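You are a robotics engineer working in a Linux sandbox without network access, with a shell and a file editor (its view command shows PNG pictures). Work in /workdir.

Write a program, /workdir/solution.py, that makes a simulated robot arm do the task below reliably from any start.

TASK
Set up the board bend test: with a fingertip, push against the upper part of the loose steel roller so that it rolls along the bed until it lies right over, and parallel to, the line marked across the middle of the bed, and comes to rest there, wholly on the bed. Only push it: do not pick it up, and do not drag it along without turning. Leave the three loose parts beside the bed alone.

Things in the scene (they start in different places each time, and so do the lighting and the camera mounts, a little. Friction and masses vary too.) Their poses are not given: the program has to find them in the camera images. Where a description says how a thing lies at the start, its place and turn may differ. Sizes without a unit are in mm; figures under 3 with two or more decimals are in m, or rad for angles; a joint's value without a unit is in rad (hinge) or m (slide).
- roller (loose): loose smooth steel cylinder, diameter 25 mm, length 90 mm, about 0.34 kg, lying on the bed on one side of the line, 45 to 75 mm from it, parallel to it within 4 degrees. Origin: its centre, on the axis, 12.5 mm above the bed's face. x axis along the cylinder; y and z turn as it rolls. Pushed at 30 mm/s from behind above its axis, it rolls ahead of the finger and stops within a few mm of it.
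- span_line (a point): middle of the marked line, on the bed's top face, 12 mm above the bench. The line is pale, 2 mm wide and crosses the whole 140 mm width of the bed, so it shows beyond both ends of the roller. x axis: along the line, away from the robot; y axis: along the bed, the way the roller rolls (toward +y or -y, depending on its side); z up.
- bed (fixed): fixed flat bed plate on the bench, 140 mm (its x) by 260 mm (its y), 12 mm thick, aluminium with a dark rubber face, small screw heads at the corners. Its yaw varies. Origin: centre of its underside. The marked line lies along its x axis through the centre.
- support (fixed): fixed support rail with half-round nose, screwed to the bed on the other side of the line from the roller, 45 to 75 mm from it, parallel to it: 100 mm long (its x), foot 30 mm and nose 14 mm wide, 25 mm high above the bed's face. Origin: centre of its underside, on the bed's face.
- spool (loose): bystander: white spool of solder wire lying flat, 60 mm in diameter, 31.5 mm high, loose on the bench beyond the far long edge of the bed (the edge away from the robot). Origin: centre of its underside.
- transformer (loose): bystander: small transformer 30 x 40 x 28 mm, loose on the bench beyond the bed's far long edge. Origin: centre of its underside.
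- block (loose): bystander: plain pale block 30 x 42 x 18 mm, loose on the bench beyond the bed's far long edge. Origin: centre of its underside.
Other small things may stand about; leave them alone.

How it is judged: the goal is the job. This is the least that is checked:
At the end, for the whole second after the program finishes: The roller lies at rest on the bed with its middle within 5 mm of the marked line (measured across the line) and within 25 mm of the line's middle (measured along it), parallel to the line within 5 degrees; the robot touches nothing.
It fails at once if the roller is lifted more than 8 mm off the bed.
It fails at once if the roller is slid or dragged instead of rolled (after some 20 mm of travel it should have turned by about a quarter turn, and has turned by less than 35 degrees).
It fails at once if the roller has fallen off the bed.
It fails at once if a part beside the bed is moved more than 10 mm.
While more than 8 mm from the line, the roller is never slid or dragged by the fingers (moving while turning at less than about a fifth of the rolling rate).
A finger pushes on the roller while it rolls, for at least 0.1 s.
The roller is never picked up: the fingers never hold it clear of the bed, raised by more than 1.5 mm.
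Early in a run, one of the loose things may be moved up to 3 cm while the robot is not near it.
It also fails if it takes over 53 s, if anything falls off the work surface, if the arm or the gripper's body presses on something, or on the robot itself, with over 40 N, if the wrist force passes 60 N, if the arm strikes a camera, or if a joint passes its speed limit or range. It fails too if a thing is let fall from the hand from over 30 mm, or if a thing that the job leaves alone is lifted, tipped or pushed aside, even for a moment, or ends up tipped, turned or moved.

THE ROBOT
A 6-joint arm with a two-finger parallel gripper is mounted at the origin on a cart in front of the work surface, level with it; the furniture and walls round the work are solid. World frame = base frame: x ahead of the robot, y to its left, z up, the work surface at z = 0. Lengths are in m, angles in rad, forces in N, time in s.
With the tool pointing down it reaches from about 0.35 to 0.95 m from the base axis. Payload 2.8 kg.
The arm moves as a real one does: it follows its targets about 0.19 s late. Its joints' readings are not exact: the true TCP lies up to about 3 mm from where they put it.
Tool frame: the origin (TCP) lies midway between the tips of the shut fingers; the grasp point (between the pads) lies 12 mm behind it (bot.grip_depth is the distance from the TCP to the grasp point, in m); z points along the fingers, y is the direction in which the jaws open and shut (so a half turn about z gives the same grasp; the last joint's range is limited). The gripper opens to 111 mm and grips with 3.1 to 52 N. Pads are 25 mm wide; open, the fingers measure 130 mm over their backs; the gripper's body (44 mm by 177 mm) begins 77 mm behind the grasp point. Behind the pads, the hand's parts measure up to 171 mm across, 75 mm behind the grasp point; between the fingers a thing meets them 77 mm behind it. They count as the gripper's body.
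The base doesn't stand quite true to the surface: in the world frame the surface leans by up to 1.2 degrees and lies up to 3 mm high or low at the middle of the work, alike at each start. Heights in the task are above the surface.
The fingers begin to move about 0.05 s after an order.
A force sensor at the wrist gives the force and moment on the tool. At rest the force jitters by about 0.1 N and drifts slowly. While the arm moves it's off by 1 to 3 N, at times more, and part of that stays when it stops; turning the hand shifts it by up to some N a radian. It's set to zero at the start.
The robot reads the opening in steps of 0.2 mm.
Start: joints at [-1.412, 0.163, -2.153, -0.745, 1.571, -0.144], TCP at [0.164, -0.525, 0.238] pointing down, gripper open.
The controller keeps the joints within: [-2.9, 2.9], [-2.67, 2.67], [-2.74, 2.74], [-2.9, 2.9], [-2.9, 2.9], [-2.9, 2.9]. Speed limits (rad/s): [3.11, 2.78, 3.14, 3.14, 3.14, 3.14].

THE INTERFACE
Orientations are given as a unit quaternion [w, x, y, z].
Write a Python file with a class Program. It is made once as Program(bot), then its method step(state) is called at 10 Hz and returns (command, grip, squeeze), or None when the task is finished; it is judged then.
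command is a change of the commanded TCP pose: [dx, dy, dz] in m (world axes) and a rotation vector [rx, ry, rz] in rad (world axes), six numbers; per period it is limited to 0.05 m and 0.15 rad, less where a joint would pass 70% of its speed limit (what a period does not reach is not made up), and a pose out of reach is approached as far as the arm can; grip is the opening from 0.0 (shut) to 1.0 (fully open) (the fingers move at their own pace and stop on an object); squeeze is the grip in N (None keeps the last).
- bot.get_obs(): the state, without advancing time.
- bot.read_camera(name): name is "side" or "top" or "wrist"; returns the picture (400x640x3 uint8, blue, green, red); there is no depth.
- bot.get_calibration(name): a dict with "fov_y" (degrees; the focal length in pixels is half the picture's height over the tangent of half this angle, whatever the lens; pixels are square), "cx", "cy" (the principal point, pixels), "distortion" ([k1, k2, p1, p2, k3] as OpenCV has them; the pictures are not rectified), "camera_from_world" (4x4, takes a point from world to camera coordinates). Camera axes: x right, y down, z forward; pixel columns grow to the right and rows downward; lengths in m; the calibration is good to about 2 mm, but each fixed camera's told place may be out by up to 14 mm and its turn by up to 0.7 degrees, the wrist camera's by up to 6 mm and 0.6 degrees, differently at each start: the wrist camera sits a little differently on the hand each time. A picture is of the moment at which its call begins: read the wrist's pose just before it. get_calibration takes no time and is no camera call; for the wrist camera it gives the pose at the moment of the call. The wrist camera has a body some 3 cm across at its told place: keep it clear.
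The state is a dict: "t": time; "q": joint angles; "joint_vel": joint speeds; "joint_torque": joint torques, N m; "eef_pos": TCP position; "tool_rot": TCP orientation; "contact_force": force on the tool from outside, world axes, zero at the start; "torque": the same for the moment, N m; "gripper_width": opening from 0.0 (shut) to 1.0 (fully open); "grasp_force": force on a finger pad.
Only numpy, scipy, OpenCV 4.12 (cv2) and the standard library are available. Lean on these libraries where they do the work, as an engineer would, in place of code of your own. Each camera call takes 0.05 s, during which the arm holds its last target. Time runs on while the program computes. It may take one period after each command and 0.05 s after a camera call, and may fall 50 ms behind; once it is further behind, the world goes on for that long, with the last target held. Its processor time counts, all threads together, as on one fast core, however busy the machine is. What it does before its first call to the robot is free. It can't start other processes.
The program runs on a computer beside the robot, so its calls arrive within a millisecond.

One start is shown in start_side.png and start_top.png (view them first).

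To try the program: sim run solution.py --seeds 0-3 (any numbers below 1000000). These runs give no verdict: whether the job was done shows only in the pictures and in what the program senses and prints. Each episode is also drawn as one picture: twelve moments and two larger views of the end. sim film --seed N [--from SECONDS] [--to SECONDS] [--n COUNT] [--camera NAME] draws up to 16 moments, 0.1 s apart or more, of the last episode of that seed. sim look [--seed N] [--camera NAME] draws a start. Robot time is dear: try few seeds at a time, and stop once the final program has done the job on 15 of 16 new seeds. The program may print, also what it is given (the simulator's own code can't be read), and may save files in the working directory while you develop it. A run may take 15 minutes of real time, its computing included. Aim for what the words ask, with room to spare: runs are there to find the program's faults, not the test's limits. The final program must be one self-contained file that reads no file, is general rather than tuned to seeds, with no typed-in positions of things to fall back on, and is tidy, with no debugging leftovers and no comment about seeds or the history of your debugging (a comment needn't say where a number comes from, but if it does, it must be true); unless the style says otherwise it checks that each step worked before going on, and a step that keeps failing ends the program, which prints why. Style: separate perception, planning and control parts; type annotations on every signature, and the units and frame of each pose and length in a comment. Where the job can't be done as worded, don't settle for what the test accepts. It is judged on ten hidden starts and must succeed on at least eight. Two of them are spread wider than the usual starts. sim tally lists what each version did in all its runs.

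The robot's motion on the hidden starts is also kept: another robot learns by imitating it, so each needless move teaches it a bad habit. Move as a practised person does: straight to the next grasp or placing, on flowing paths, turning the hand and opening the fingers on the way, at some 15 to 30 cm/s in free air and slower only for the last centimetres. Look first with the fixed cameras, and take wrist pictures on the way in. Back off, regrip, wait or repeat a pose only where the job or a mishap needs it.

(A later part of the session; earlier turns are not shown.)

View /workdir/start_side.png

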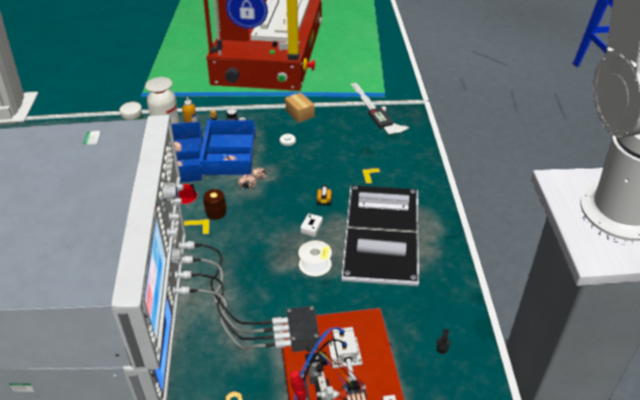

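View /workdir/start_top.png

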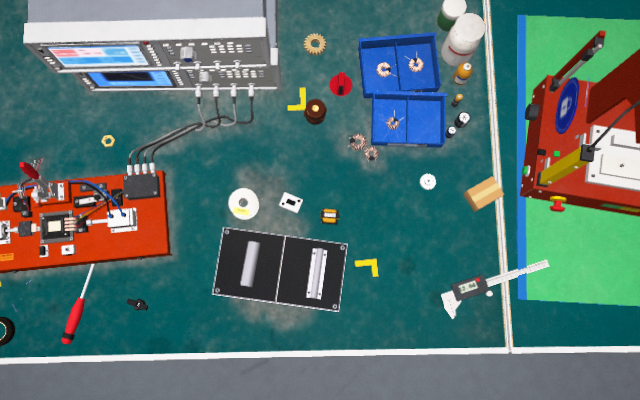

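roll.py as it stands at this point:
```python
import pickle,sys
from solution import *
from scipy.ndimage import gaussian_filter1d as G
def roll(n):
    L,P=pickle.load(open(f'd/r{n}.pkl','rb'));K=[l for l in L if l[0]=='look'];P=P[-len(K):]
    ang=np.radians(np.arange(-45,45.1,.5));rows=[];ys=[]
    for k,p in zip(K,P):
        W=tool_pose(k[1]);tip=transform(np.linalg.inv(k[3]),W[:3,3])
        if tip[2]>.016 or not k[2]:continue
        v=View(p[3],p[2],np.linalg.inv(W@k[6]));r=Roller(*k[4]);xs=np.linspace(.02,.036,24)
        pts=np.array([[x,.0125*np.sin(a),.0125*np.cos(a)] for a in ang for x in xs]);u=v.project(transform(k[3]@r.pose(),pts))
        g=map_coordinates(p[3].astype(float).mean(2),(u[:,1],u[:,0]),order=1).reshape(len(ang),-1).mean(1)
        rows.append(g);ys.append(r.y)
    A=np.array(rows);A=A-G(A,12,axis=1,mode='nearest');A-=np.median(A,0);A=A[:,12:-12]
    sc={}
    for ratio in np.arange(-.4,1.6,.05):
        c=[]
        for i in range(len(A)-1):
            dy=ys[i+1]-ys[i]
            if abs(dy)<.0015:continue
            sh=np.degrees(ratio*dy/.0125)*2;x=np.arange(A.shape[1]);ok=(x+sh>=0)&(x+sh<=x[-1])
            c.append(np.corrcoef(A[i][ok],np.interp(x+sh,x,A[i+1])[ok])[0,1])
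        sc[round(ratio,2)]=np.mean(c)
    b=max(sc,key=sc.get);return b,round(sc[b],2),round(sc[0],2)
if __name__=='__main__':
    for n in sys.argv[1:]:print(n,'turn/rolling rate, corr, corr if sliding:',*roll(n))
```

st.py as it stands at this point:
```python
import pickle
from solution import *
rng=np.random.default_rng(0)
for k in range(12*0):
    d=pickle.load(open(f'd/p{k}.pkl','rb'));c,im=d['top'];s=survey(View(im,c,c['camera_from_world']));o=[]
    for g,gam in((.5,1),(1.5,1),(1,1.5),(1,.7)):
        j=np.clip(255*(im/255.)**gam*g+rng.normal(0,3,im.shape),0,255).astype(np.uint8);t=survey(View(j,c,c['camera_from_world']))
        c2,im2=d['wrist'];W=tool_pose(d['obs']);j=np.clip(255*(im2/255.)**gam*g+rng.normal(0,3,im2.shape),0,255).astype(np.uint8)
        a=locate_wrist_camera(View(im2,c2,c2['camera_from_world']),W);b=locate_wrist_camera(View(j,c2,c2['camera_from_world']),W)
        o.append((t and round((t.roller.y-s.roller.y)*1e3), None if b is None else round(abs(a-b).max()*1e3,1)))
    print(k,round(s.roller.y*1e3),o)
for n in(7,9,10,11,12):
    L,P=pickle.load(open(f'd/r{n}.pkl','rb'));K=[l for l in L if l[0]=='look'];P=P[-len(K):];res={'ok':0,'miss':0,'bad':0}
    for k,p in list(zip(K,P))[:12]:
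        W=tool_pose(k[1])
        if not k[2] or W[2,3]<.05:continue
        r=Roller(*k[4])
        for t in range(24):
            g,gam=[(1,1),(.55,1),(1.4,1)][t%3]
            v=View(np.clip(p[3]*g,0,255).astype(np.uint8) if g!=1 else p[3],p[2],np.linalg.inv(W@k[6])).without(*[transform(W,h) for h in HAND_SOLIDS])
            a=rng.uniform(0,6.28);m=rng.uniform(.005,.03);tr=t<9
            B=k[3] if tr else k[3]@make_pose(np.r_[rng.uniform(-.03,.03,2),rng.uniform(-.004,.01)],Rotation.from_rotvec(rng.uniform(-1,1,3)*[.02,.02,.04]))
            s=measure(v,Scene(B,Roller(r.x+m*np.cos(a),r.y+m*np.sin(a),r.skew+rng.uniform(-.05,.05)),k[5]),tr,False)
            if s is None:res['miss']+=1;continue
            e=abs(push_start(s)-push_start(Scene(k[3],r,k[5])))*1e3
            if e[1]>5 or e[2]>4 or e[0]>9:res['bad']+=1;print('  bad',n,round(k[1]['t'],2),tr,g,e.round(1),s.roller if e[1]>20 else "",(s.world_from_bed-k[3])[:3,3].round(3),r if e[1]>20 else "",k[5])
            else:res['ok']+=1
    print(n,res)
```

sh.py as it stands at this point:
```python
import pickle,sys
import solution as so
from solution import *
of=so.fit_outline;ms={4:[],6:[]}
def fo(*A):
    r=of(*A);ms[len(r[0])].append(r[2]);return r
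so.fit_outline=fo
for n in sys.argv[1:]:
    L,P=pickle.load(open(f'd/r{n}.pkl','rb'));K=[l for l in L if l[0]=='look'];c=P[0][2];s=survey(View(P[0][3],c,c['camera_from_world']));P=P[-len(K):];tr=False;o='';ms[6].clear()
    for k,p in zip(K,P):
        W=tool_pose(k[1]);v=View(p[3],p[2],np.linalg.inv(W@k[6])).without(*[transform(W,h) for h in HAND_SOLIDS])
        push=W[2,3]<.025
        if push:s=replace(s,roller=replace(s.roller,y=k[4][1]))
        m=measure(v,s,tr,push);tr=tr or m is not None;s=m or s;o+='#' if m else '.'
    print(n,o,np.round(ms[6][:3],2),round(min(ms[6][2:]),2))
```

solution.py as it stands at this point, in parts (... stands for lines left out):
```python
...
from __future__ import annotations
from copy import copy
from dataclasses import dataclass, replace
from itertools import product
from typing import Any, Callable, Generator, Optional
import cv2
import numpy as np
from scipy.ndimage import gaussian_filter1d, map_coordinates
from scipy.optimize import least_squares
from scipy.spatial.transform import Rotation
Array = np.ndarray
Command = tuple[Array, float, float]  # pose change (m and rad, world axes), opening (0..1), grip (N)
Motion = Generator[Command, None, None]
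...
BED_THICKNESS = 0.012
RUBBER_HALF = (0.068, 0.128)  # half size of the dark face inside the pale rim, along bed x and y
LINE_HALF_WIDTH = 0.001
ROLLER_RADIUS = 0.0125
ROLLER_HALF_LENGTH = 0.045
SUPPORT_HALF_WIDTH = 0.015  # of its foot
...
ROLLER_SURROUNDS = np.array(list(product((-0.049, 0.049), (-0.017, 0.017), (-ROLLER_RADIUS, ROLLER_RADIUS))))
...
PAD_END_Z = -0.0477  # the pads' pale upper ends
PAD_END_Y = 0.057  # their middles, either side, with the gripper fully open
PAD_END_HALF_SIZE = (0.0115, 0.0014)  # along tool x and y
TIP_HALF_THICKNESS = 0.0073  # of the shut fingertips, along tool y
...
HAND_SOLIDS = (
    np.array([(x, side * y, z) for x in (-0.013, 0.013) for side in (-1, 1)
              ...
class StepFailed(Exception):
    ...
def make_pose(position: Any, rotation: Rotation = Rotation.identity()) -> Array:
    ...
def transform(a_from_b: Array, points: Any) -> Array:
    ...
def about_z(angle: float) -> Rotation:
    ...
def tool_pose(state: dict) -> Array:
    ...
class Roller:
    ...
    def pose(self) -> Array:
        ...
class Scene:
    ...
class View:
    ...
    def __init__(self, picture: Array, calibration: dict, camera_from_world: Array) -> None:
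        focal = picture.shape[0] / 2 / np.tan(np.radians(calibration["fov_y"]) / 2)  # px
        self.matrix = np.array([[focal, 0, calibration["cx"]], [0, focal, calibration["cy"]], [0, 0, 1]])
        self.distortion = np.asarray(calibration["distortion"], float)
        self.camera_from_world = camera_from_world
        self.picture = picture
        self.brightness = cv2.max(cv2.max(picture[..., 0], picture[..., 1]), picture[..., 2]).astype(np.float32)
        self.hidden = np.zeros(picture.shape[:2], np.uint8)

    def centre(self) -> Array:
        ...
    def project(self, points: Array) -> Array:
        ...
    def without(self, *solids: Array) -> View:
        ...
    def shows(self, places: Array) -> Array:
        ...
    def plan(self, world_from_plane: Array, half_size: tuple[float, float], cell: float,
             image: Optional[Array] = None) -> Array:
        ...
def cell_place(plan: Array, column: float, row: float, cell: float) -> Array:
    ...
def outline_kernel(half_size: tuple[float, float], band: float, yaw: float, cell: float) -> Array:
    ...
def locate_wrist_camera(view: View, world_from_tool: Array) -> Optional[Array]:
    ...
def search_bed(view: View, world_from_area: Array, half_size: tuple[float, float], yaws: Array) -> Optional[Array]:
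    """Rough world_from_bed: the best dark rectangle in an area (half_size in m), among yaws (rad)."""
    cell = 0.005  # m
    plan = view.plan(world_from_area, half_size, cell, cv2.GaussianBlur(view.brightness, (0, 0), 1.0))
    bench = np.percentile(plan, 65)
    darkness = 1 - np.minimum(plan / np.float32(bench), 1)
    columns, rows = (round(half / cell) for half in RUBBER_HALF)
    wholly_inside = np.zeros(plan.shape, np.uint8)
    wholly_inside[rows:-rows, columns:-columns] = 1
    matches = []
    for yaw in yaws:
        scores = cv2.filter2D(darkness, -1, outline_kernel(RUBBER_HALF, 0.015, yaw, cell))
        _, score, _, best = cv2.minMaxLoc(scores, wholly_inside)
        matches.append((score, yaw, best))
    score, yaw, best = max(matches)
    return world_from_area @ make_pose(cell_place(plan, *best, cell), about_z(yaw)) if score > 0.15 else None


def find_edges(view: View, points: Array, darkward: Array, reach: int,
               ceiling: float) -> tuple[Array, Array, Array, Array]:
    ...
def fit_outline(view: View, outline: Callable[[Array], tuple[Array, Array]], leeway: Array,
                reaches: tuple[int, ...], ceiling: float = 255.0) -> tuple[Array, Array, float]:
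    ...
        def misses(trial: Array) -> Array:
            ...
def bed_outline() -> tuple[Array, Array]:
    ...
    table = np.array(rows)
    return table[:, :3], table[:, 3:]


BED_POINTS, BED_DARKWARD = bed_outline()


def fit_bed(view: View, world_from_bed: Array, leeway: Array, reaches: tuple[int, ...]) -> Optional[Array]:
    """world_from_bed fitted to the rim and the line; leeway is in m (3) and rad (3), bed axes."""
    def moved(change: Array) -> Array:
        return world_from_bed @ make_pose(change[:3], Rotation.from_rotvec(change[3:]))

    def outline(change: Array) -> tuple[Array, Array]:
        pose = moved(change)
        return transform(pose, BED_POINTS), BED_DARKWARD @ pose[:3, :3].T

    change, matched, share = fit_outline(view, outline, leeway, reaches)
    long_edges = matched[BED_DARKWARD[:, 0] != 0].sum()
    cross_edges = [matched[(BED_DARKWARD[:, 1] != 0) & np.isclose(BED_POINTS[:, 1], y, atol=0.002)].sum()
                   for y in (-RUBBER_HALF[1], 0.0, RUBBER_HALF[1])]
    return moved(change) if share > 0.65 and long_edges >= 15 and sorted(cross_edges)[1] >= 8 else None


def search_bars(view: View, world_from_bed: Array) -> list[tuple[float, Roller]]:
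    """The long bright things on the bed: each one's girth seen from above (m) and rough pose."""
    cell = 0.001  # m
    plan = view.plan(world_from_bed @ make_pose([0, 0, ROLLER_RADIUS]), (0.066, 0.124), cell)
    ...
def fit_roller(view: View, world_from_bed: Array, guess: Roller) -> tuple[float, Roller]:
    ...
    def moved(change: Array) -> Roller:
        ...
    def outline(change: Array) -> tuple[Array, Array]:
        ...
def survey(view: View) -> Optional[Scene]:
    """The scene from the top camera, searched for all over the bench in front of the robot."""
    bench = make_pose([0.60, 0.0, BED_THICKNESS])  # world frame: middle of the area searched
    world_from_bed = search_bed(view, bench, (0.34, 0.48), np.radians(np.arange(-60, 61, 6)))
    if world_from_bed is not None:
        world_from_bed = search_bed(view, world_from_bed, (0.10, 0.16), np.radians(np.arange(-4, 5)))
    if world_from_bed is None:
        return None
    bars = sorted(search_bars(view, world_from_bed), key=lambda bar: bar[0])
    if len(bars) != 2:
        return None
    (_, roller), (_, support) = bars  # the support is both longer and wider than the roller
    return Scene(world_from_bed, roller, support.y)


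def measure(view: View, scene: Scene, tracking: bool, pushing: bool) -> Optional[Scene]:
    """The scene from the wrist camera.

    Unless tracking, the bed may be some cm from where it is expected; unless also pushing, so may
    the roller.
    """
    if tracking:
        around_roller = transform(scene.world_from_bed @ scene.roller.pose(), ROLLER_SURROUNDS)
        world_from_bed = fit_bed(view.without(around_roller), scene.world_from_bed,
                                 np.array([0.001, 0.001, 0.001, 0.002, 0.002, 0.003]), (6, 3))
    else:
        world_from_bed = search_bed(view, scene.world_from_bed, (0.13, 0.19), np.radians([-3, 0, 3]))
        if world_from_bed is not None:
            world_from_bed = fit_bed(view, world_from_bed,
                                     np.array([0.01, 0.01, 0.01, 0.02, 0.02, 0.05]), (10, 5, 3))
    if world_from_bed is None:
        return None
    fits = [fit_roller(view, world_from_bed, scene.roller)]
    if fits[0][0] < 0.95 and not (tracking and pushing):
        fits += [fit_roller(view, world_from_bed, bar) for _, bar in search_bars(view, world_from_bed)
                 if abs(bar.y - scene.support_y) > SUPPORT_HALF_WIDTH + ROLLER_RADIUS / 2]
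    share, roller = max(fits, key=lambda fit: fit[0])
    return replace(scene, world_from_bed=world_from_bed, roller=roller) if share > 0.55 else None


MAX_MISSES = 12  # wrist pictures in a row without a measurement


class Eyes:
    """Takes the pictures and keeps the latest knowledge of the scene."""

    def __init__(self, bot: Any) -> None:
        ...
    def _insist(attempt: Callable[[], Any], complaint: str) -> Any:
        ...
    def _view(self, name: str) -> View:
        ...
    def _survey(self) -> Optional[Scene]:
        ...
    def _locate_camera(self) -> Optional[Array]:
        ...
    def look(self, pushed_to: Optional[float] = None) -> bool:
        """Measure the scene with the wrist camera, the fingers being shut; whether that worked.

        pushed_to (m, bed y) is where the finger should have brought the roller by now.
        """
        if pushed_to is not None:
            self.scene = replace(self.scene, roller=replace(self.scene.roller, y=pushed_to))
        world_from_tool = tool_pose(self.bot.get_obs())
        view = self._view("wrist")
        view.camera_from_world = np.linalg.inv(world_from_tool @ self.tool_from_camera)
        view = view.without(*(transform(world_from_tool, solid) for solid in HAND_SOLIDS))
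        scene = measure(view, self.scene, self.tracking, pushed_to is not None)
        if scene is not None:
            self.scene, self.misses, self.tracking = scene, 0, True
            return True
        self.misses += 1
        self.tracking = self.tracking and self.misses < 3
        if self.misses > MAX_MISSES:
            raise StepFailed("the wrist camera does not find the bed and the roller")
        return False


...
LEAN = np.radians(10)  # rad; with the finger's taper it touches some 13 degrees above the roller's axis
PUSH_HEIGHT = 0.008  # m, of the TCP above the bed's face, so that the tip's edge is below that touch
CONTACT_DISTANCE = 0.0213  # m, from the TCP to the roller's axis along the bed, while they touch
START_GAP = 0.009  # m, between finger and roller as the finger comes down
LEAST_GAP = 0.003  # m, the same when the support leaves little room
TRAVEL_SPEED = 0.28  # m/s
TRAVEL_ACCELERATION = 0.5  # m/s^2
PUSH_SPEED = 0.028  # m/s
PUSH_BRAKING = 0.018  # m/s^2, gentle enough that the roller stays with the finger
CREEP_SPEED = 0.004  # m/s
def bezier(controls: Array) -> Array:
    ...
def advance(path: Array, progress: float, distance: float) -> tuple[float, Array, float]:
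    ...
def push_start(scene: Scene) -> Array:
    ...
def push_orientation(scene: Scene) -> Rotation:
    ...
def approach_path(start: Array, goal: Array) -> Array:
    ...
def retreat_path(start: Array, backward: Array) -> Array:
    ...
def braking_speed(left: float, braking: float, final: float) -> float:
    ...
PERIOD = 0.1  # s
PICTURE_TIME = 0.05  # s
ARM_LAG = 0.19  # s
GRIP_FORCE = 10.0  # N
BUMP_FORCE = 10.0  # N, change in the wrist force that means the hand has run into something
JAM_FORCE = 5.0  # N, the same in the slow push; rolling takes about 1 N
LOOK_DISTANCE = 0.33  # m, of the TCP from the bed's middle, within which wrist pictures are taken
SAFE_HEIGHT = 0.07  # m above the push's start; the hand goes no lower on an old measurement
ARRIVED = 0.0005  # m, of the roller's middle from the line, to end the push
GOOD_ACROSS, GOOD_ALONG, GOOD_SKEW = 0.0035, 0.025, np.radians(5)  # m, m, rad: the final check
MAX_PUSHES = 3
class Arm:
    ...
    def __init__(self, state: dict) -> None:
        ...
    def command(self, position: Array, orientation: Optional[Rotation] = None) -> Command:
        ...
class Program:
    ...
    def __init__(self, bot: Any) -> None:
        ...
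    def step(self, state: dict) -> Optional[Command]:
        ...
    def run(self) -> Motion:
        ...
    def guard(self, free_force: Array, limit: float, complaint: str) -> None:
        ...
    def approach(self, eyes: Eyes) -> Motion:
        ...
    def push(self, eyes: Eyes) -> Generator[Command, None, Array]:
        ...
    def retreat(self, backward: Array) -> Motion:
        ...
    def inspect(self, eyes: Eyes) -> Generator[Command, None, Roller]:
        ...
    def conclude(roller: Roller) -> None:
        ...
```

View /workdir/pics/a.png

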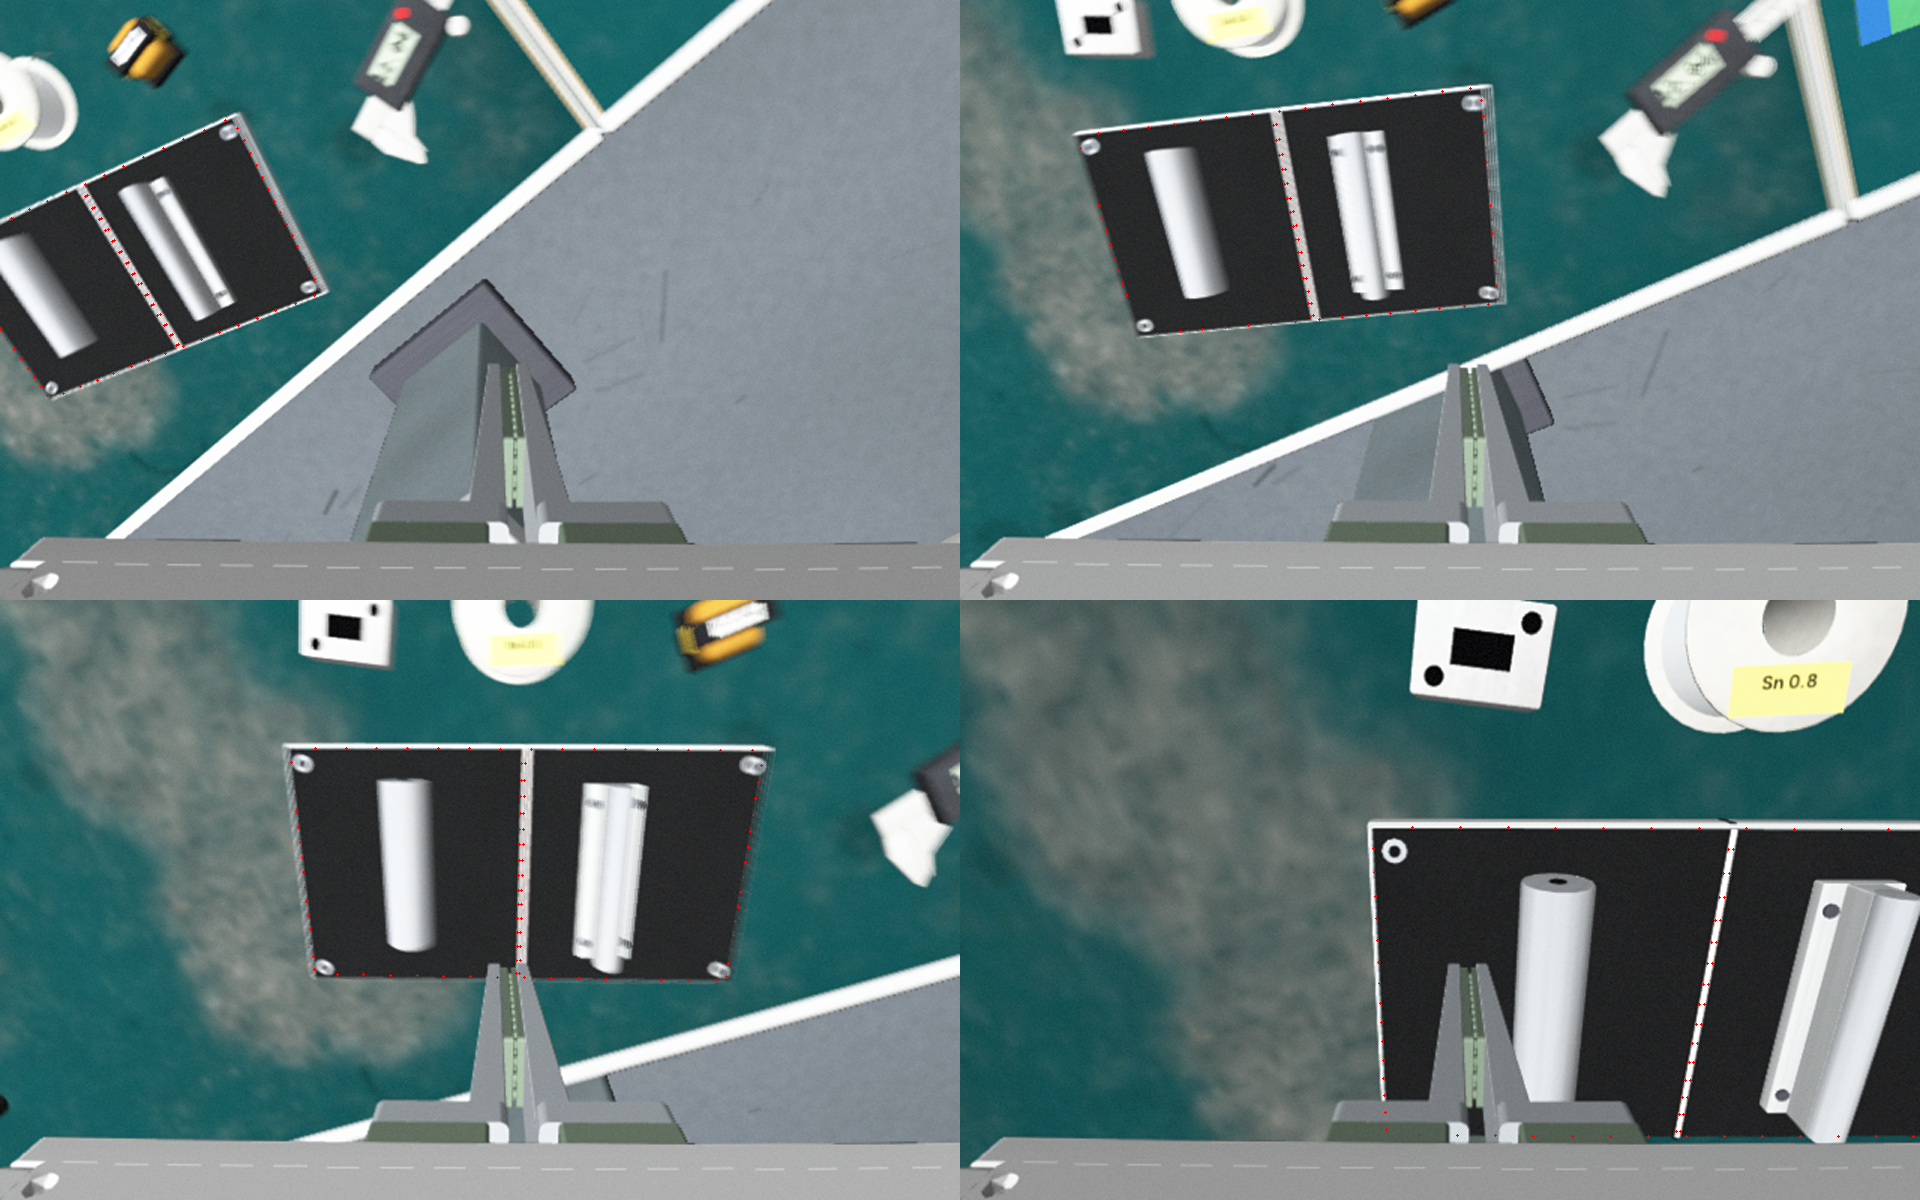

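```bash
cd /workdir; python3 - <<'E'
s=open('solution.py').read()
def rep(a,b):
    global s
    assert s.count(a)==1,a
    s=s.replace(a,b)
def span(a,b,new):
    global s
    i=s.index(a);j=s.index(b,i);s=s[:i]+new+s[j:]
rep("self.hidden = np.zeros(picture.shape[:2], np.uint8)","self.hidden = np.pad(np.zeros(np.subtract(picture.shape[:2], 2), np.uint8), 1, constant_values=1)")
rep("    darkness = 1 - np.minimum(plan / np.float32(bench), 1)\n","    darkness = 1 - np.minimum(plan / np.float32(bench), 1)\n    darkness[view.plan(world_from_area, half_size, cell, view.hidden) > 0] = 0.25  # between bench and rubber\n")
span("def fit_bed","    change, matched, share = fit_outline(view, outline, leeway, reaches)",'''def fit_bed(view: View, world_from_bed: Array, leeway: Array, reaches: tuple[int, ...]) -> Optional[Array]:
    """world_from_bed fitted to the rim and the line.

    leeway is for the bed's shift (3, m) and turn (3, rad) in its own axes, and for the smear (m)
    of bright edges along the bed that the hand's travel causes.
    """
    def moved(change: Array) -> Array:
        return world_from_bed @ make_pose(change[:3], Rotation.from_rotvec(change[3:6]))

    def outline(change: Array) -> tuple[Array, Array]:
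        pose = moved(change)
        smeared = BED_POINTS + BED_DARKWARD * [0.0, change[6], 0.0]
        return transform(pose, smeared), BED_DARKWARD @ pose[:3, :3].T

''')
span("def measure(","    if world_from_bed is None:\n        return None\n    fits",'''def measure(view: View, scene: Scene, pushing: bool) -> Optional[Scene]:
    """The scene from the wrist camera.

    The bed may be some cm from where it is expected; so may the roller, unless the hand is pushing it.
    """
    bed_view = view.without(transform(scene.world_from_bed @ scene.roller.pose(), ROLLER_SURROUNDS))
    smear = 1e-5 if pushing else 5e-4  # m
    world_from_bed = fit_bed(bed_view, scene.world_from_bed,
                             np.array([0.001, 0.001, 0.001, 0.002, 0.002, 0.003, smear]), (7, 3))
    if world_from_bed is None and not pushing:
        rough = search_bed(view, scene.world_from_bed, (0.125, 0.185), np.radians([-3, 0, 3]))
        if rough is not None:
            world_from_bed = fit_bed(view, rough, np.array([0.01, 0.01, 0.01, 0.02, 0.02, 0.05, smear]), (10, 5, 3))
''')
rep("and not (tracking and pushing):","and not pushing:")
rep("measure(view, self.scene, self.tracking, pushed_to","measure(view, self.scene, pushed_to")
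rep("MAX_MISSES = 12 ","MAX_MISSES = 25 ")
open('solution.py','w').write(s)
E
sed -i 's/,k\[5\]),tr,False)/,k[5]),False)/;s/for n in(7,9,10,11,12)/for n in(2,7,9,10,11,12)/' st.py; sed -i 's/measure(v,s,tr,push)/measure(v,s,push)/;s/6:\[\]/7:[]/;s/ms\[6\]/ms[7]/g' sh.py
OMP_NUM_THREADS=1 python3 st.py | cut -c1-70;python3 sh.py 1 2 3 7 9 10 11 12; sed -i 's/range(12\*0)/range(12)/;s/^for n in(2.*/for n in():\n    pass\nfor n in():/' st.py; python3 st.py | sed 's/np.float64//g'
```

```text
  bad 2 1.52 True 0.55 [23.7 10.7  3.1]  [-0.001 -0.001  0.001]  -0.04
  bad 2 1.52 True 1 [21.9  9.3  3.1]  [-0.    -0.001  0.001]  -0.04652
  bad 2 1.52 False 1 [20.6  9.5  3.3]  [-0.001 -0.001  0.001]  -0.0465
  bad 2 1.52 False 0.55 [26.2  6.6  2.8]  [-0.001 -0.002  0.002]  -0.0
  bad 2 1.52 False 1.4 [26.6  6.6  2.9]  [-0.001 -0.001  0.001]  -0.04
  bad 2 1.52 False 1 [18.   4.   2.8]  [-0.001 -0.001  0.001]  -0.0465
  bad 2 1.52 False 0.55 [23.8 10.6  3.6]  [-0.001 -0.002  0.002]  -0.0
  bad 2 1.52 False 1 [20.5  9.5  3.4]  [-0.001 -0.002  0.001]  -0.0465
  bad 2 1.52 False 1 [20.8  5.   2.7]  [-0.001 -0.001  0.001]  -0.0465
  bad 2 1.82 False 1.4 [1.3 2.2 4.4]  [-0.    -0.002  0.002]  -0.04652
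  bad 2 1.97 False 1 [0.6 1.4 4. ]  [-0.001 -0.002  0.001]  -0.0465249
  bad 2 1.97 False 0.55 [0.6 1.1 4.1]  [-0.001 -0.002  0.001]  -0.0465
  bad 2 1.97 False 0.55 [0.5 1.1 4.1]  [-0.001 -0.002  0.001]  -0.0465
  bad 2 1.97 False 1 [0.6 1.4 4. ]  [-0.001 -0.002  0.001]  -0.0465249
  bad 2 1.97 False 1.4 [0.7 1.7 4. ]  [-0.001 -0.002  0.001]  -0.04652
  bad 2 1.97 False 1 [0.6 1.5 4.1]  [-0.001 -0.002  0.001]  -0.0465249
  bad 2 1.97 False 0.55 [0.5 1.1 4.1]  [-0.001 -0.002  0.001]  -0.0465
  bad 2 1.97 False 1.4 [0.6 2.2 4.5]  [-0.001 -0.002  0.002]  -0.04652
  bad 2 1.97 False 1 [0.8 1.6 4. ]  [-0.001 -0.002  0.001]  -0.0465249
  bad 2 1.97 False 0.55 [0.6 1.1 4.2]  [-0.001 -0.002  0.001]  -0.0465
  bad 2 2.12 True 1 [0.8 1.3 4.8]  [-0.001 -0.002  0.001]  -0.04652490
  bad 2 2.12 True 0.55 [0.6 0.8 4.9]  [-0.001 -0.002  0.001]  -0.04652
  bad 2 2.12 True 1.4 [0.9 1.6 4.8]  [-0.001 -0.002  0.001]  -0.046524
  bad 2 2.12 True 1 [0.8 1.3 4.8]  [-0.001 -0.002  0.001]  -0.04652490
  bad 2 2.12 True 0.55 [0.7 0.7 4.9]  [-0.001 -0.002  0.001]  -0.04652
  bad 2 2.12 True 1.4 [0.9 1.8 4.8]  [-0.001 -0.002  0.001]  -0.046524
  bad 2 2.12 True 1 [0.8 1.5 4.8]  [-0.001 -0.002  0.001]  -0.04652490
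  bad 2 2.12 True 0.55 [0.6 0.7 4.9]  [-0.001 -0.002  0.001]  -0.04652
  bad 2 2.12 True 1.4 [0.7 1.6 4.8]  [-0.001 -0.002  0.001]  -0.046524
  bad 2 2.12 False 1 [0.6 1.4 4.9]  [-0.001 -0.002  0.001]  -0.0465249
  bad 2 2.12 False 0.55 [0.3 0.6 5. ]  [-0.001 -0.002  0.001]  -0.0465
  bad 2 2.12 False 1.4 [0.6 1.7 4.8]  [-0.001 -0.002  0.001]  -0.04652
  bad 2 2.12 False 1 [0.7 1.3 4.9]  [-0.001 -0.002  0.001]  -0.0465249
  bad 2 2.12 False 0.55 [0.5 0.8 4.9]  [-0.001 -0.002  0.001]  -0.0465
  bad 2 2.12 False 1.4 [0.7 1.7 4.9]  [-0.001 -0.002  0.001]  -0.04652
  bad 2 2.12 False 1 [0.7 1.3 4.9]  [-0.001 -0.002  0.001]  -0.0465249
  bad 2 2.12 False 0.55 [0.4 0.9 5.1]  [-0.001 -0.002  0.001]  -0.0465
  bad 2 2.12 False 1.4 [0.7 1.7 4.9]  [-0.001 -0.002  0.001]  -0.04652
  bad 2 2.12 False 1 [0.7 1.3 4.8]  [-0.001 -0.002  0.001]  -0.0465249
  bad 2 2.12 False 0.55 [0.8 1.3 4.9]  [-0.001 -0.002  0.001]  -0.0465
  bad 2 2.12 False 1.4 [0.7 1.8 4.8]  [-0.001 -0.002  0.001]  -0.04652
  bad 2 2.12 False 1 [0.7 1.3 4.9]  [-0.001 -0.002  0.001]  -0.0465249
  bad 2 2.12 False 0.55 [0.4 0.8 4.9]  [-0.001 -0.002  0.001]  -0.0465
  bad 2 2.12 False 1.4 [0.7 2.  4.9]  [-0.001 -0.002  0.001]  -0.04652
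  bad 2 2.27 True 1 [0.8 1.2 5.2]  [-0.001 -0.002  0.002]  -0.04652490
  bad 2 2.27 True 0.55 [0.9 0.7 5.3]  [-0.001 -0.002  0.002]  -0.04652
  bad 2 2.27 True 1.4 [0.8 1.5 5.2]  [-0.001 -0.002  0.002]  -0.046524
  bad 2 2.27 True 1 [0.8 1.2 5.2]  [-0.001 -0.002  0.002]  -0.04652490
  bad 2 2.27 True 0.55 [0.9 0.6 4.9]  [-0.001 -0.002  0.002]  -0.04652
  bad 2 2.27 True 1.4 [0.7 1.4 5.1]  [-0.001 -0.002  0.002]  -0.046524
  bad 2 2.27 True 1 [0.9 1.2 5.2]  [-0.001 -0.002  0.002]  -0.04652490
  bad 2 2.27 True 0.55 [0.7 0.7 5.3]  [-0.001 -0.002  0.002]  -0.04652
  bad 2 2.27 True 1.4 [0.7 1.5 5.3]  [-0.001 -0.002  0.002]  -0.046524
  bad 2 2.27 False 1 [0.6 1.6 5.3]  [-0.001 -0.002  0.002]  -0.0465249
  bad 2 2.27 False 0.55 [0.7 0.9 5.4]  [-0.001 -0.002  0.002]  -0.0465
  bad 2 2.27 False 1.4 [0.5 1.7 5.3]  [-0.001 -0.002  0.002]  -0.04652
  bad 2 2.27 False 1 [0.7 1.3 5.3]  [-0.001 -0.002  0.002]  -0.0465249
  bad 2 2.27 False 0.55 [0.7 0.9 5.3]  [-0.001 -0.002  0.002]  -0.0465
  bad 2 2.27 False 1.4 [0.7 1.7 5.5]  [-0.001 -0.002  0.002]  -0.04652
  bad 2 2.27 False 1 [0.8 1.3 5.3]  [-0.001 -0.002  0.002]  -0.0465249
  bad 2 2.27 False 0.55 [0.7 0.9 5.4]  [-0.001 -0.002  0.002]  -0.0465
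  bad 2 2.27 False 1.4 [0.5 1.6 5.3]  [-0.001 -0.002  0.002]  -0.04652
  bad 2 2.27 False 1 [0.7 1.5 5.4]  [-0.001 -0.002  0.002]  -0.0465249
  bad 2 2.27 False 0.55 [0.7 0.9 5.3]  [-0.001 -0.002  0.002]  -0.0465
  bad 2 2.27 False 1.4 [0.5 1.7 5.4]  [-0.001 -0.002  0.002]  -0.04652
  bad 2 2.27 False 0.55 [0.8 0.8 5.4]  [-0.001 -0.002  0.002]  -0.0465
  bad 2 2.27 False 1.4 [0.4 1.9 5.3]  [-0.001 -0.002  0.002]  -0.04652
  bad 2 2.42 True 1 [0.7 1.2 6.8]  [-0.001 -0.002  0.004]  -0.04652490
  bad 2 2.42 True 0.55 [0.7 0.8 6.7]  [-0.001 -0.002  0.004]  -0.04652
  bad 2 2.42 True 1.4 [0.7 1.5 6.9]  [-0.001 -0.002  0.004]  -0.046524
  bad 2 2.42 True 1 [0.7 1.2 6.7]  [-0.001 -0.002  0.004]  -0.04652490
  bad 2 2.42 True 0.55 [0.7 0.8 6.7]  [-0.001 -0.002  0.004]  -0.04652
  bad 2 2.42 True 1.4 [0.7 1.5 6.9]  [-0.001 -0.002  0.004]  -0.046524
  bad 2 2.42 True 1 [0.7 1.2 6.7]  [-0.001 -0.002  0.003]  -0.04652490
  bad 2 2.42 True 0.55 [0.7 0.8 6.7]  [-0.001 -0.002  0.004]  -0.04652
  bad 2 2.42 True 1.4 [0.7 1.4 6.9]  [-0.001 -0.002  0.004]  -0.046524
  bad 2 2.42 False 1 [0.7 1.3 6.9]  [-0.001 -0.002  0.004]  -0.0465249
  bad 2 2.42 False 0.55 [0.7 0.9 7. ]  [-0.001 -0.002  0.004]  -0.0465
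  bad 2 2.42 False 1.4 [0.8 1.4 6.9]  [-0.001 -0.002  0.004]  -0.04652
  bad 2 2.42 False 1 [0.3 0.8 4.4]  [-0.    -0.001  0.002]  -0.0465249
  bad 2 2.42 False 0.55 [0.7 0.9 6.9]  [-0.001 -0.002  0.004]  -0.0465
  bad 2 2.42 False 1.4 [0.7 1.4 6.9]  [-0.001 -0.002  0.004]  -0.04652
  bad 2 2.42 False 1 [0.7 1.3 6.9]  [-0.001 -0.002  0.004]  -0.0465249
  bad 2 2.42 False 0.55 [0.7 0.9 6.9]  [-0.001 -0.002  0.004]  -0.0465
  bad 2 2.42 False 1.4 [0.7 1.5 7. ]  [-0.001 -0.002  0.004]  -0.04652
  bad 2 2.42 False 1 [0.7 1.4 6.9]  [-0.001 -0.002  0.004]  -0.0465249
  bad 2 2.42 False 0.55 [0.7 0.9 6.9]  [-0.001 -0.002  0.004]  -0.0465
  bad 2 2.42 False 1.4 [0.7 1.5 6.9]  [-0.001 -0.002  0.004]  -0.04652
  bad 2 2.42 False 1 [0.7 1.4 6.9]  [-0.001 -0.002  0.004]  -0.0465249
  bad 2 2.42 False 0.55 [0.7 0.9 6.9]  [-0.001 -0.002  0.004]  -0.0465
  bad 2 2.42 False 1.4 [0.7 1.5 7. ]  [-0.001 -0.002  0.004]  -0.04652
  bad 2 2.57 True 1 [0.2 0.9 7.6]  [-0.    -0.002  0.004]  -0.04652490
  bad 2 2.57 True 0.55 [0.1 0.6 7.7]  [-0.    -0.002  0.004]  -0.04652
  bad 2 2.57 True 1.4 [0.1 1.  7.8]  [-0.001 -0.002  0.005]  -0.046524
  bad 2 2.57 True 1 [0.2 0.9 7.7]  [-0.    -0.002  0.004]  -0.04652490
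  bad 2 2.57 True 0.55 [0.1 0.6 7.7]  [-0.    -0.002  0.004]  -0.04652
  bad 2 2.57 True 1.4 [0.1 1.  7.8]  [-0.    -0.002  0.005]  -0.046524
  bad 2 2.57 True 1 [0.1 0.9 7.7]  [-0.    -0.002  0.004]  -0.04652490
  bad 2 2.57 True 0.55 [0.2 0.5 7.7]  [-0.    -0.002  0.004]  -0.04652
  bad 2 2.57 True 1.4 [0.1 1.  7.8]  [-0.    -0.002  0.005]  -0.046524
  bad 2 2.57 False 1 [0.2 0.9 7.6]  [-0.    -0.002  0.004]  -0.0465249
  bad 2 2.57 False 0.55 [0.1 0.6 7.7]  [-0.    -0.002  0.004]  -0.0465
  bad 2 2.57 False 1.4 [0.1 1.  7.8]  [-0.    -0.002  0.005]  -0.04652
  bad 2 2.57 False 1 [0.2 0.9 7.7]  [-0.    -0.002  0.004]  -0.0465249
  bad 2 2.57 False 0.55 [0.1 0.5 7.6]  [-0.    -0.002  0.004]  -0.0465
  bad 2 2.57 False 1.4 [0.1 1.  7.8]  [-0.    -0.002  0.005]  -0.04652
  bad 2 2.57 False 1 [0.2 0.9 7.6]  [-0.    -0.002  0.004]  -0.0465249
  bad 2 2.57 False 0.55 [0.1 0.5 7.6]  [-0.    -0.002  0.004]  -0.0465
  bad 2 2.57 False 1.4 [0.1 1.  7.8]  [-0.    -0.002  0.005]  -0.04652
  bad 2 2.57 False 1 [0.2 0.8 7.3]  [-0.    -0.002  0.004]  -0.0465249
  bad 2 2.57 False 0.55 [0.1 0.5 7.6]  [-0.    -0.002  0.004]  -0.0465
  bad 2 2.57 False 1.4 [0.1 1.  7.8]  [-0.    -0.002  0.005]  -0.04652
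  bad 2 2.57 False 1 [0.2 0.9 7.7]  [-0.    -0.002  0.004]  -0.0465249
  bad 2 2.57 False 0.55 [0.1 0.5 7.6]  [-0.    -0.002  0.004]  -0.0465
  bad 2 2.72 True 1 [16.9  5.7  6.4]  [ 0.    -0.001  0.004]  -0.04652
  bad 2 2.72 True 0.55 [16.8  5.7  6.5]  [ 0.    -0.001  0.004]  -0.04
  bad 2 2.72 True 1.4 [17.1  5.8  6.6]  [-0.    -0.001  0.004]  -0.046
  bad 2 2.72 True 1 [16.9  5.7  6.4]  [ 0.    -0.001  0.004]  -0.04652
  bad 2 2.72 True 0.55 [16.8  5.7  6.5]  [ 0.    -0.001  0.004]  -0.04
  bad 2 2.72 True 1.4 [17.   5.7  6.5]  [-0.    -0.001  0.004]  -0.046
  bad 2 2.72 True 1 [10.5  3.5  6.6]  [ 0.    -0.001  0.004]  -0.04652
  bad 2 2.72 True 0.55 [0.5 0.1 7. ]  [ 0.    -0.001  0.004]  -0.04652
  bad 2 2.72 True 1.4 [0.7 0.4 7. ]  [-0.    -0.001  0.004]  -0.046524
  bad 2 2.72 False 1 [0.4 0.3 6.9]  [ 0.    -0.001  0.004]  -0.0465249
  bad 2 2.72 False 0.55 [16.8  5.7  6.5]  [ 0.    -0.001  0.004]  -0.0
  bad 2 2.72 False 1.4 [17.   5.7  6.4]  [ 0.    -0.001  0.004]  -0.04
  bad 2 2.72 False 1 [0.4 0.3 6.9]  [ 0.    -0.001  0.004]  -0.0465249
  bad 2 2.72 False 0.55 [16.8  5.7  6.5]  [ 0.    -0.001  0.004]  -0.0
  bad 2 2.72 False 1.4 [17.   5.7  6.4]  [ 0.    -0.001  0.004]  -0.04
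  bad 2 2.72 False 1 [16.9  5.7  6.4]  [ 0.    -0.001  0.004]  -0.0465
  bad 2 2.72 False 0.55 [12.9  4.5  6.7]  [ 0.    -0.001  0.004]  -0.0
  bad 2 2.72 False 1.4 [0.5 0.4 6.9]  [ 0.    -0.001  0.004]  -0.04652
  bad 2 2.72 False 1 [11.   3.9  7.1]  [ 0.    -0.001  0.004]  -0.0465
  bad 2 2.72 False 0.55 [8.9 3.1 7.2]  [ 0.    -0.001  0.004]  -0.0465
  bad 2 2.72 False 1.4 [16.9  5.7  6.4]  [-0.    -0.001  0.004]  -0.04
  bad 2 2.72 False 1 [17.   5.7  6.4]  [ 0.    -0.001  0.004]  -0.0465
  bad 2 2.72 False 0.55 [0.4 0.2 6.9]  [ 0.    -0.001  0.004]  -0.0465
  bad 2 2.72 False 1.4 [17.1  5.7  6.4]  [ 0.    -0.001  0.004]  -0.04
  bad 2 2.92 True 0.55 [16.8  6.1  1.6]  [0.    0.    0.002]  -0.04652
  bad 2 2.92 True 1 [16.9  6.   1.5]  [0.    0.    0.001]  -0.04652490
  bad 2 2.92 True 0.55 [16.8  6.1  1.5]  [0.    0.    0.001]  -0.04652
  bad 2 2.92 True 0.55 [16.8  6.1  1.6]  [0.    0.    0.002]  -0.04652
  bad 2 2.92 False 1 [17.1  6.1  1.6]  [0.    0.    0.002]  -0.0465249
  bad 2 2.92 False 0.55 [16.9  6.1  1.6]  [0.    0.    0.002]  -0.0465
  bad 2 2.92 False 1 [16.9  6.   1.5]  [0.    0.    0.002]  -0.0465249
  bad 2 2.92 False 0.55 [17.   6.2  1.6]  [0.    0.    0.002]  -0.0465
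  bad 2 2.92 False 1 [17.   6.1  1.5]  [0.    0.    0.002]  -0.0465249
  bad 2 2.92 False 0.55 [16.8  6.   1.1]  [ 0.    -0.     0.001]  -0.0
  bad 2 2.92 False 1 [17.1  6.1  1.5]  [0.    0.    0.002]  -0.0465249
  bad 2 2.92 False 0.55 [15.   5.5  1.6]  [0.    0.    0.002]  -0.0465
  bad 2 3.08 True 1 [15.5  5.5  1.6]  [0.    0.    0.002]  -0.04652490
  bad 2 3.08 False 1.4 [22.2  7.4  2.4]  [0.    0.    0.002]  -0.04652
  bad 2 3.08 False 0.55 [27.   9.   2.5]  [0.    0.    0.002]  -0.0465
  bad 2 3.08 False 0.55 [10.9  4.   1.9]  [0.    0.    0.002]  -0.0465
2 {'ok': 84, 'miss': 26, 'bad': 154}
  bad 7 1.87 True 0.55 [10.5  4.3  0. ]  [-0. -0.  0.]  0.072478750396
  bad 7 1.87 True 0.55 [13.   5.4  0. ]  [-0.    -0.     0.001]  0.072
  bad 7 1.87 False 1.4 [24.  10.7  1.3]  [ 0.  0. -0.]  0.072478750396
  bad 7 1.87 False 1.4 [21.9  9.5  0.4]  [0. 0. 0.]  0.072478750396447
7 {'ok': 173, 'miss': 15, 'bad': 4}
9 {'ok': 192, 'miss': 0, 'bad': 0}
10 {'ok': 167, 'miss': 1, 'bad': 0}
  bad 11 3.01 True 1.4 [9.5 1.8 0.2]  [-0.  0.  0.]  -0.06307509248522
  bad 11 3.01 True 1.4 [9.5 1.8 0.1]  [-0.  0.  0.]  -0.06307509248522
  bad 11 3.01 True 1.4 [9.4 1.8 0.1]  [-0.  0.  0.]  -0.06307509248522
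  bad 11 3.01 False 1.4 [9.6 1.8 0.3]  [-0.  0.  0.]  -0.0630750924852
  bad 11 3.01 False 1.4 [9.6 1.8 0.2]  [-0.  0.  0.]  -0.0630750924852
  bad 11 3.01 False 1.4 [9.6 1.8 0.3]  [-0.  0.  0.]  -0.0630750924852
  bad 11 3.01 False 1.4 [9.5 1.8 0.2]  [-0.  0.  0.]  -0.0630750924852
  bad 11 3.01 False 1.4 [9.5 1.8 0.2]  [-0.  0.  0.]  -0.0630750924852
  bad 11 3.31 True 1.4 [12.4  2.4  0.1]  [-0.  0.  0.]  -0.06307509248
  bad 11 3.31 True 1.4 [12.4  2.4  0. ]  [-0.  0.  0.]  -0.06307509248
  bad 11 3.31 True 1.4 [12.4  2.4  0.1]  [-0.  0.  0.]  -0.06307509248
  bad 11 3.31 False 1.4 [13.5  2.7  0.1]  [-0.  0.  0.]  -0.0630750924
  bad 11 3.31 False 1.4 [12.4  2.5  0.1]  [-0.  0.  0.]  -0.0630750924
  bad 11 3.31 False 1.4 [12.4  2.4  0.1]  [-0.  0.  0.]  -0.0630750924
  bad 11 3.31 False 1.4 [12.5  2.4  0. ]  [-0.  0.  0.]  -0.0630750924
11 {'ok': 273, 'miss': 0, 'bad': 15}
  bad 12 1.55 True 1 [14.7  5.4  0.7]  [-0. -0.  0.]  0.06467218420075
  bad 12 1.55 True 0.55 [20.7  6.8  0.1]  [-0. -0.  0.]  0.06467218420
  bad 12 1.55 True 1 [22.5  7.8  0.3]  [-0. -0.  0.]  0.06467218420075
  bad 12 1.55 True 1.4 [12.5  4.4  0.4]  [-0. -0.  0.]  0.064672184200
  bad 12 1.55 False 0.55 [12.8  5.   0.7]  [-0.    -0.     0.001]  0.0
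  bad 12 1.55 False 0.55 [11.   4.1  0.4]  [-0. -0.  0.]  0.0646721842
  bad 12 1.55 False 1 [13.6  4.8  0.3]  [-0.    -0.     0.001]  0.0646
  bad 12 1.55 False 1.4 [16.2  5.9  0.7]  [-0. -0.  0.]  0.06467218420
  bad 12 1.55 False 0.55 [17.3  6.3  0.7]  [-0.    -0.     0.001]  0.0
12 {'ok': 174, 'miss': 9, 'bad': 9}
1 .######################################################################## [0.82 0.98 1.  ] 0.98
2 ########################################################.......### [0.93 0.98 0.98] 0.83
3 ############################################################## [0.28 1.   1.  ] 0.98
7 ################################# [0.8 1.  1. ] 0.99
9 ##################################### [0.03 1.   1.  ] 1.0
10 ##################################### [1. 1. 1.] 0.99
11 ########################################### [0.75 1.   1.  ] 0.99
12 ################################## [0.32 1.   1.  ] 0.98
0 -48 [(0, (0.2)), (0, (0.0)), (0, (0.2)), (0, (0.1))]
1 -60 [(0, (0.1)), (0, (0.1)), (0, (0.1)), (0, (0.0))]
2 -64 [(0, (0.0)), (5, (0.2)), (0, (0.0)), (0, (0.0))]
3 -53 [(0, (0.0)), (0, (0.0)), (0, (0.1)), (0, (0.1))]
4 -64 [(0, (0.3)), (0, (0.1)), (0, (0.3)), (0, (0.0))]
5 74 [(0, (0.0)), (0, (0.0)), (0, (0.0)), (0, (0.0))]
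6 47 [(0, (0.0)), (0, (0.5)), (0, (0.2)), (0, (0.0))]
7 -51 [(0, (0.0)), (0, (0.2)), (0, (0.0)), (0, (0.1))]
8 58 [(0, (0.0)), (0, (0.2)), (5, (0.0)), (0, (0.0))]
9 60 [(0, (0.0)), (0, (0.2)), (0, (0.0)), (0, (0.0))]
10 64 [(0, (0.0)), (0, (0.0)), (0, (0.0)), (0, (0.0))]
11 -70 [(0, (0.0)), (0, (0.0)), (0, (0.0)), (0, (0.0))]
```

```bash
cd /workdir; cat solution.py dbg_tail.py > dev.py; sim run dev.py --seeds 6-11 | grep -v drawn; cat > summ.py <<'E'
import pickle,sys
from solution import *
from roll import roll
for n in sys.argv[1:]:
    L,P=pickle.load(open(f'd/r{n}.pkl','rb'));K=[l for l in L if l[0]=='look'];c=P[0][2];s=survey(View(P[0][3],c,c['camera_from_world']))
    T=np.array([transform(np.linalg.inv(k[3]),k[1]['eef_pos']) for k in K])*1e3;R=np.array([k[4] for k in K]);d=abs(T[:,1]-R[:,1]*1e3);i=np.argmax(T[:,2]<13);m=(T[:,2]<13)&(abs(R[:,1]-R[i,1])>.002)
    print(n,''.join('#' if k[2] else '.' for k in K),f'top {s.roller.x*1e3:.0f},{s.roller.y*1e3:.0f} wrist {R[i,0]*1e3:.0f},{R[i,1]*1e3:.0f},{np.degrees(R[i,2]):.1f} z {T[m,2].min():.1f}-{T[m,2].max():.1f} d {d[m].min():.1f}-{d[m].max():.1f}',roll(n)[0])
E
python3 summ.py 13 14 15 16 17 18
```

```text
seed 6: ran (8.36 s, 0.06 s of it while the program computed)
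  peaks (forces smoothed over 0.04 s; joint_speed as a share of its limit): {'wrist_N': 1.11, 'joint_speed': 0.28}
  printed:
    Done: the roller lies +0.5 mm across the line and +1.3 mm along it, at +2.3 degrees to it.
    log 14
seed 7: ran (8.51 s, 0.06 s of it while the program computed)
  peaks (forces smoothed over 0.04 s; joint_speed as a share of its limit): {'wrist_N': 1.1, 'joint_speed': 0.21}
  printed:
    Done: the roller lies -0.2 mm across the line and +0.9 mm along it, at -1.6 degrees to it.
    log 13
seed 8: ran (9.27 s, 0.07 s of it while the program computed)
  peaks (forces smoothed over 0.04 s; joint_speed as a share of its limit): {'wrist_N': 1.11, 'joint_speed': 0.22}
  printed:
    Done: the roller lies +0.0 mm across the line and -11.7 mm along it, at -1.9 degrees to it.
    log 16
seed 9: ran (8.95 s, 0.05 s of it while the program computed)
  peaks (forces smoothed over 0.04 s; joint_speed as a share of its limit): {'wrist_N': 1.3, 'joint_speed': 0.23}
  printed:
    Done: the roller lies +0.6 mm across the line and -14.4 mm along it, at -3.2 degrees to it.
    log 15
seed 10: ran (8.82 s, 0.07 s of it while the program computed)
  peaks (forces smoothed over 0.04 s; joint_speed as a share of its limit): {'wrist_N': 0.93, 'joint_speed': 0.21}
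  printed:
    Done: the roller lies -0.7 mm across the line and +0.9 mm along it, at -1.2 degrees to it.
    log 17
seed 11: ran (8.9 s)
  peaks (forces smoothed over 0.04 s; joint_speed as a share of its limit): {'wrist_N': 1.02, 'joint_speed': 0.23}
  printed:
    Done: the roller lies +0.0 mm across the line and +6.7 mm along it, at +0.0 degrees to it.
    log 18
6 run
13 ..############################### top -0,-51 wrist -1,-49,-1.6 z 7.1-9.2 d 21.3-22.9 1.0
14 #########################.......#### top 0,47 wrist 2,49,2.4 z 7.3-8.8 d 21.0-21.4 0.85
15 #################################...## top -6,60 wrist -8,58,-3.0 z 7.1-8.9 d 21.2-23.4 1.0
16 ###########################.########## top -6,58 wrist -7,60,-1.7 z 7.2-9.4 d 21.0-22.0 0.95
17 ###########################.######### top 1,-70 wrist -1,-71,-1.1 z 6.7-8.8 d 21.3-22.2 1.0
18 ############################.....####### top 8,64 wrist 6,64,0.1 z 7.2-9.7 d 20.8-21.4 0.9
numpy/lib/_function_base_impl.py:571: RuntimeWarning: Mean of empty slice.
  avg = a.mean(axis, **keepdims_kw)
numpy/_core/_methods.py:136: RuntimeWarning: invalid value encountered in divide
  ret = um.true_divide(
numpy/lib/_function_base_impl.py:3057: RuntimeWarning: Degrees of freedom <= 0 for slice
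  c = cov(x, y, rowvar, dtype=dtype)
numpy/lib/_function_base_impl.py:2914: RuntimeWarning: divide by zero encountered in divide
  c *= np.true_divide(1, fact)
numpy/lib/_function_base_impl.py:2914: RuntimeWarning: invalid value encountered in multiply
  c *= np.true_divide(1, fact)
```

```bash
cd /workdir; cat > why.py <<'E'
import pickle,sys
import solution as so
from solution import *
of=so.fit_outline
def fo(*A):
    r=of(*A);m=r[1]
    print('   ',(r[0]*1e3).round(1),round(r[2],2),m.reshape(6,-1).sum(1) if len(m)>60 else ''.join('#' if x else '.' for x in m));return r
so.fit_outline=fo;ims=[]
for n in sys.argv[1:]:
    L,P=pickle.load(open(f'd/r{n}.pkl','rb'));K=[l for l in L if l[0]=='look'];P=P[-len(K):];first=1
    for k,p in zip(K,P):
        if k[2]:continue
        W=tool_pose(k[1]);v=View(p[3],p[2],np.linalg.inv(W@k[6])).without(*[transform(W,h) for h in HAND_SOLIDS])
        print(n,round(k[1]['t'],2),round(k[4][1]*1e3,1));measure(v,Scene(k[3],Roller(*k[4]),k[5]),W[2,3]<.03)
        if first:ims.append(p[3]);first=0
cv2.imwrite('pics/a.png',np.vstack([np.hstack(ims[:2]),np.hstack(ims[2:4])]))
E
python3 why.py 14 15 17 18
```

View /workdir/pics/a.png

```text
14 5.11 17.2
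    [ 0.  -0.1  0.3  0.2 -0.   0.1 -0. ] 1.0 [ 2  0  4 26 30  3]
14 5.26 13.8
    [ 0.  -0.   0.3  0.2  0.2  0.1 -0. ] 1.0 [ 3  0  3 26 30  3]
14 5.41 10.8
    [-0.  -0.   0.4  0.2  0.2  0.2 -0. ] 1.0 [ 3  0  3 27 30  3]
14 5.56 8.3
    [ 0.   0.1  0.4  0.3  0.3 -0.  -0. ] 1.0 [ 3  1  3 27 30  3]
14 5.71 6.1
    [-0.   0.   0.3  1.   0.3 -0.1 -0. ] 1.0 [ 4  4  3 27 30  3]
14 5.86 4.3
    [-0.   0.1  0.4  0.6  0.1  0.1 -0. ] 1.0 [ 4  6  3 28 30  3]
14 6.01 2.8
    [-0.   0.1  0.4  1.4  0.3 -0.1 -0. ] 1.0 [ 4  7  3 28 30  3]
15 6.6 3.3
    [ 0.   0.   0.  -0.1 -0.1  0.  -0. ] 1.0 [ 4  6  7 27 30  7]
    [-0.   0.2 -2.  -0. ] 0.57 ....######...#........##......................######.##.
15 6.75 2.1
    [ 0.   0.   0.   0.  -0.2  0.1 -0. ] 1.0 [ 5  7  7 28 30  7]
    [-0.1  0.2 -0.2  0. ] 0.53 ....####..#..........###......................######.##.
15 6.9 1.1
    [ 0.   0.   0.   0.  -0.2  0.1 -0. ] 1.0 [ 5  8  7 28 30  7]
    [-0.2  0.2  0.1 -0. ] 0.47 ....#####..............#......................######.##.
17 5.72 -15.6
    [ 0.  -0.1  0.  -0.1  0.4 -0.   0. ] 1.0 [ 1 30  5 28 12  5]
    [  0.2   2.3 -56.3  -0.1] 0.58 ..................######.......####............########.
18 5.5 19.8
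    [-0.   0.1 -0.   0.1  0.  -0.   0. ] 1.0 [ 2  0  4 27 30  3]
18 5.65 16.2
    [-0.1  0.1 -0.1  0.   0.2  0.1  0. ] 1.0 [ 2  0  2 27 30  2]
18 5.8 13.0
    [ 0.  -0.   0.3 -0.7  0.4  0.4  0. ] 1.0 [ 3  2  2 27 30  2]
18 5.95 10.2
    [ 0.1  0.   0.5 -1.1  0.6  0.5  0. ] 1.0 [ 3  4  2 28 30  2]
18 6.1 7.7
    [ 0.1  0.   0.5 -1.1  0.5  0.3  0. ] 1.0 [ 3  6  2 28 30  2]
```

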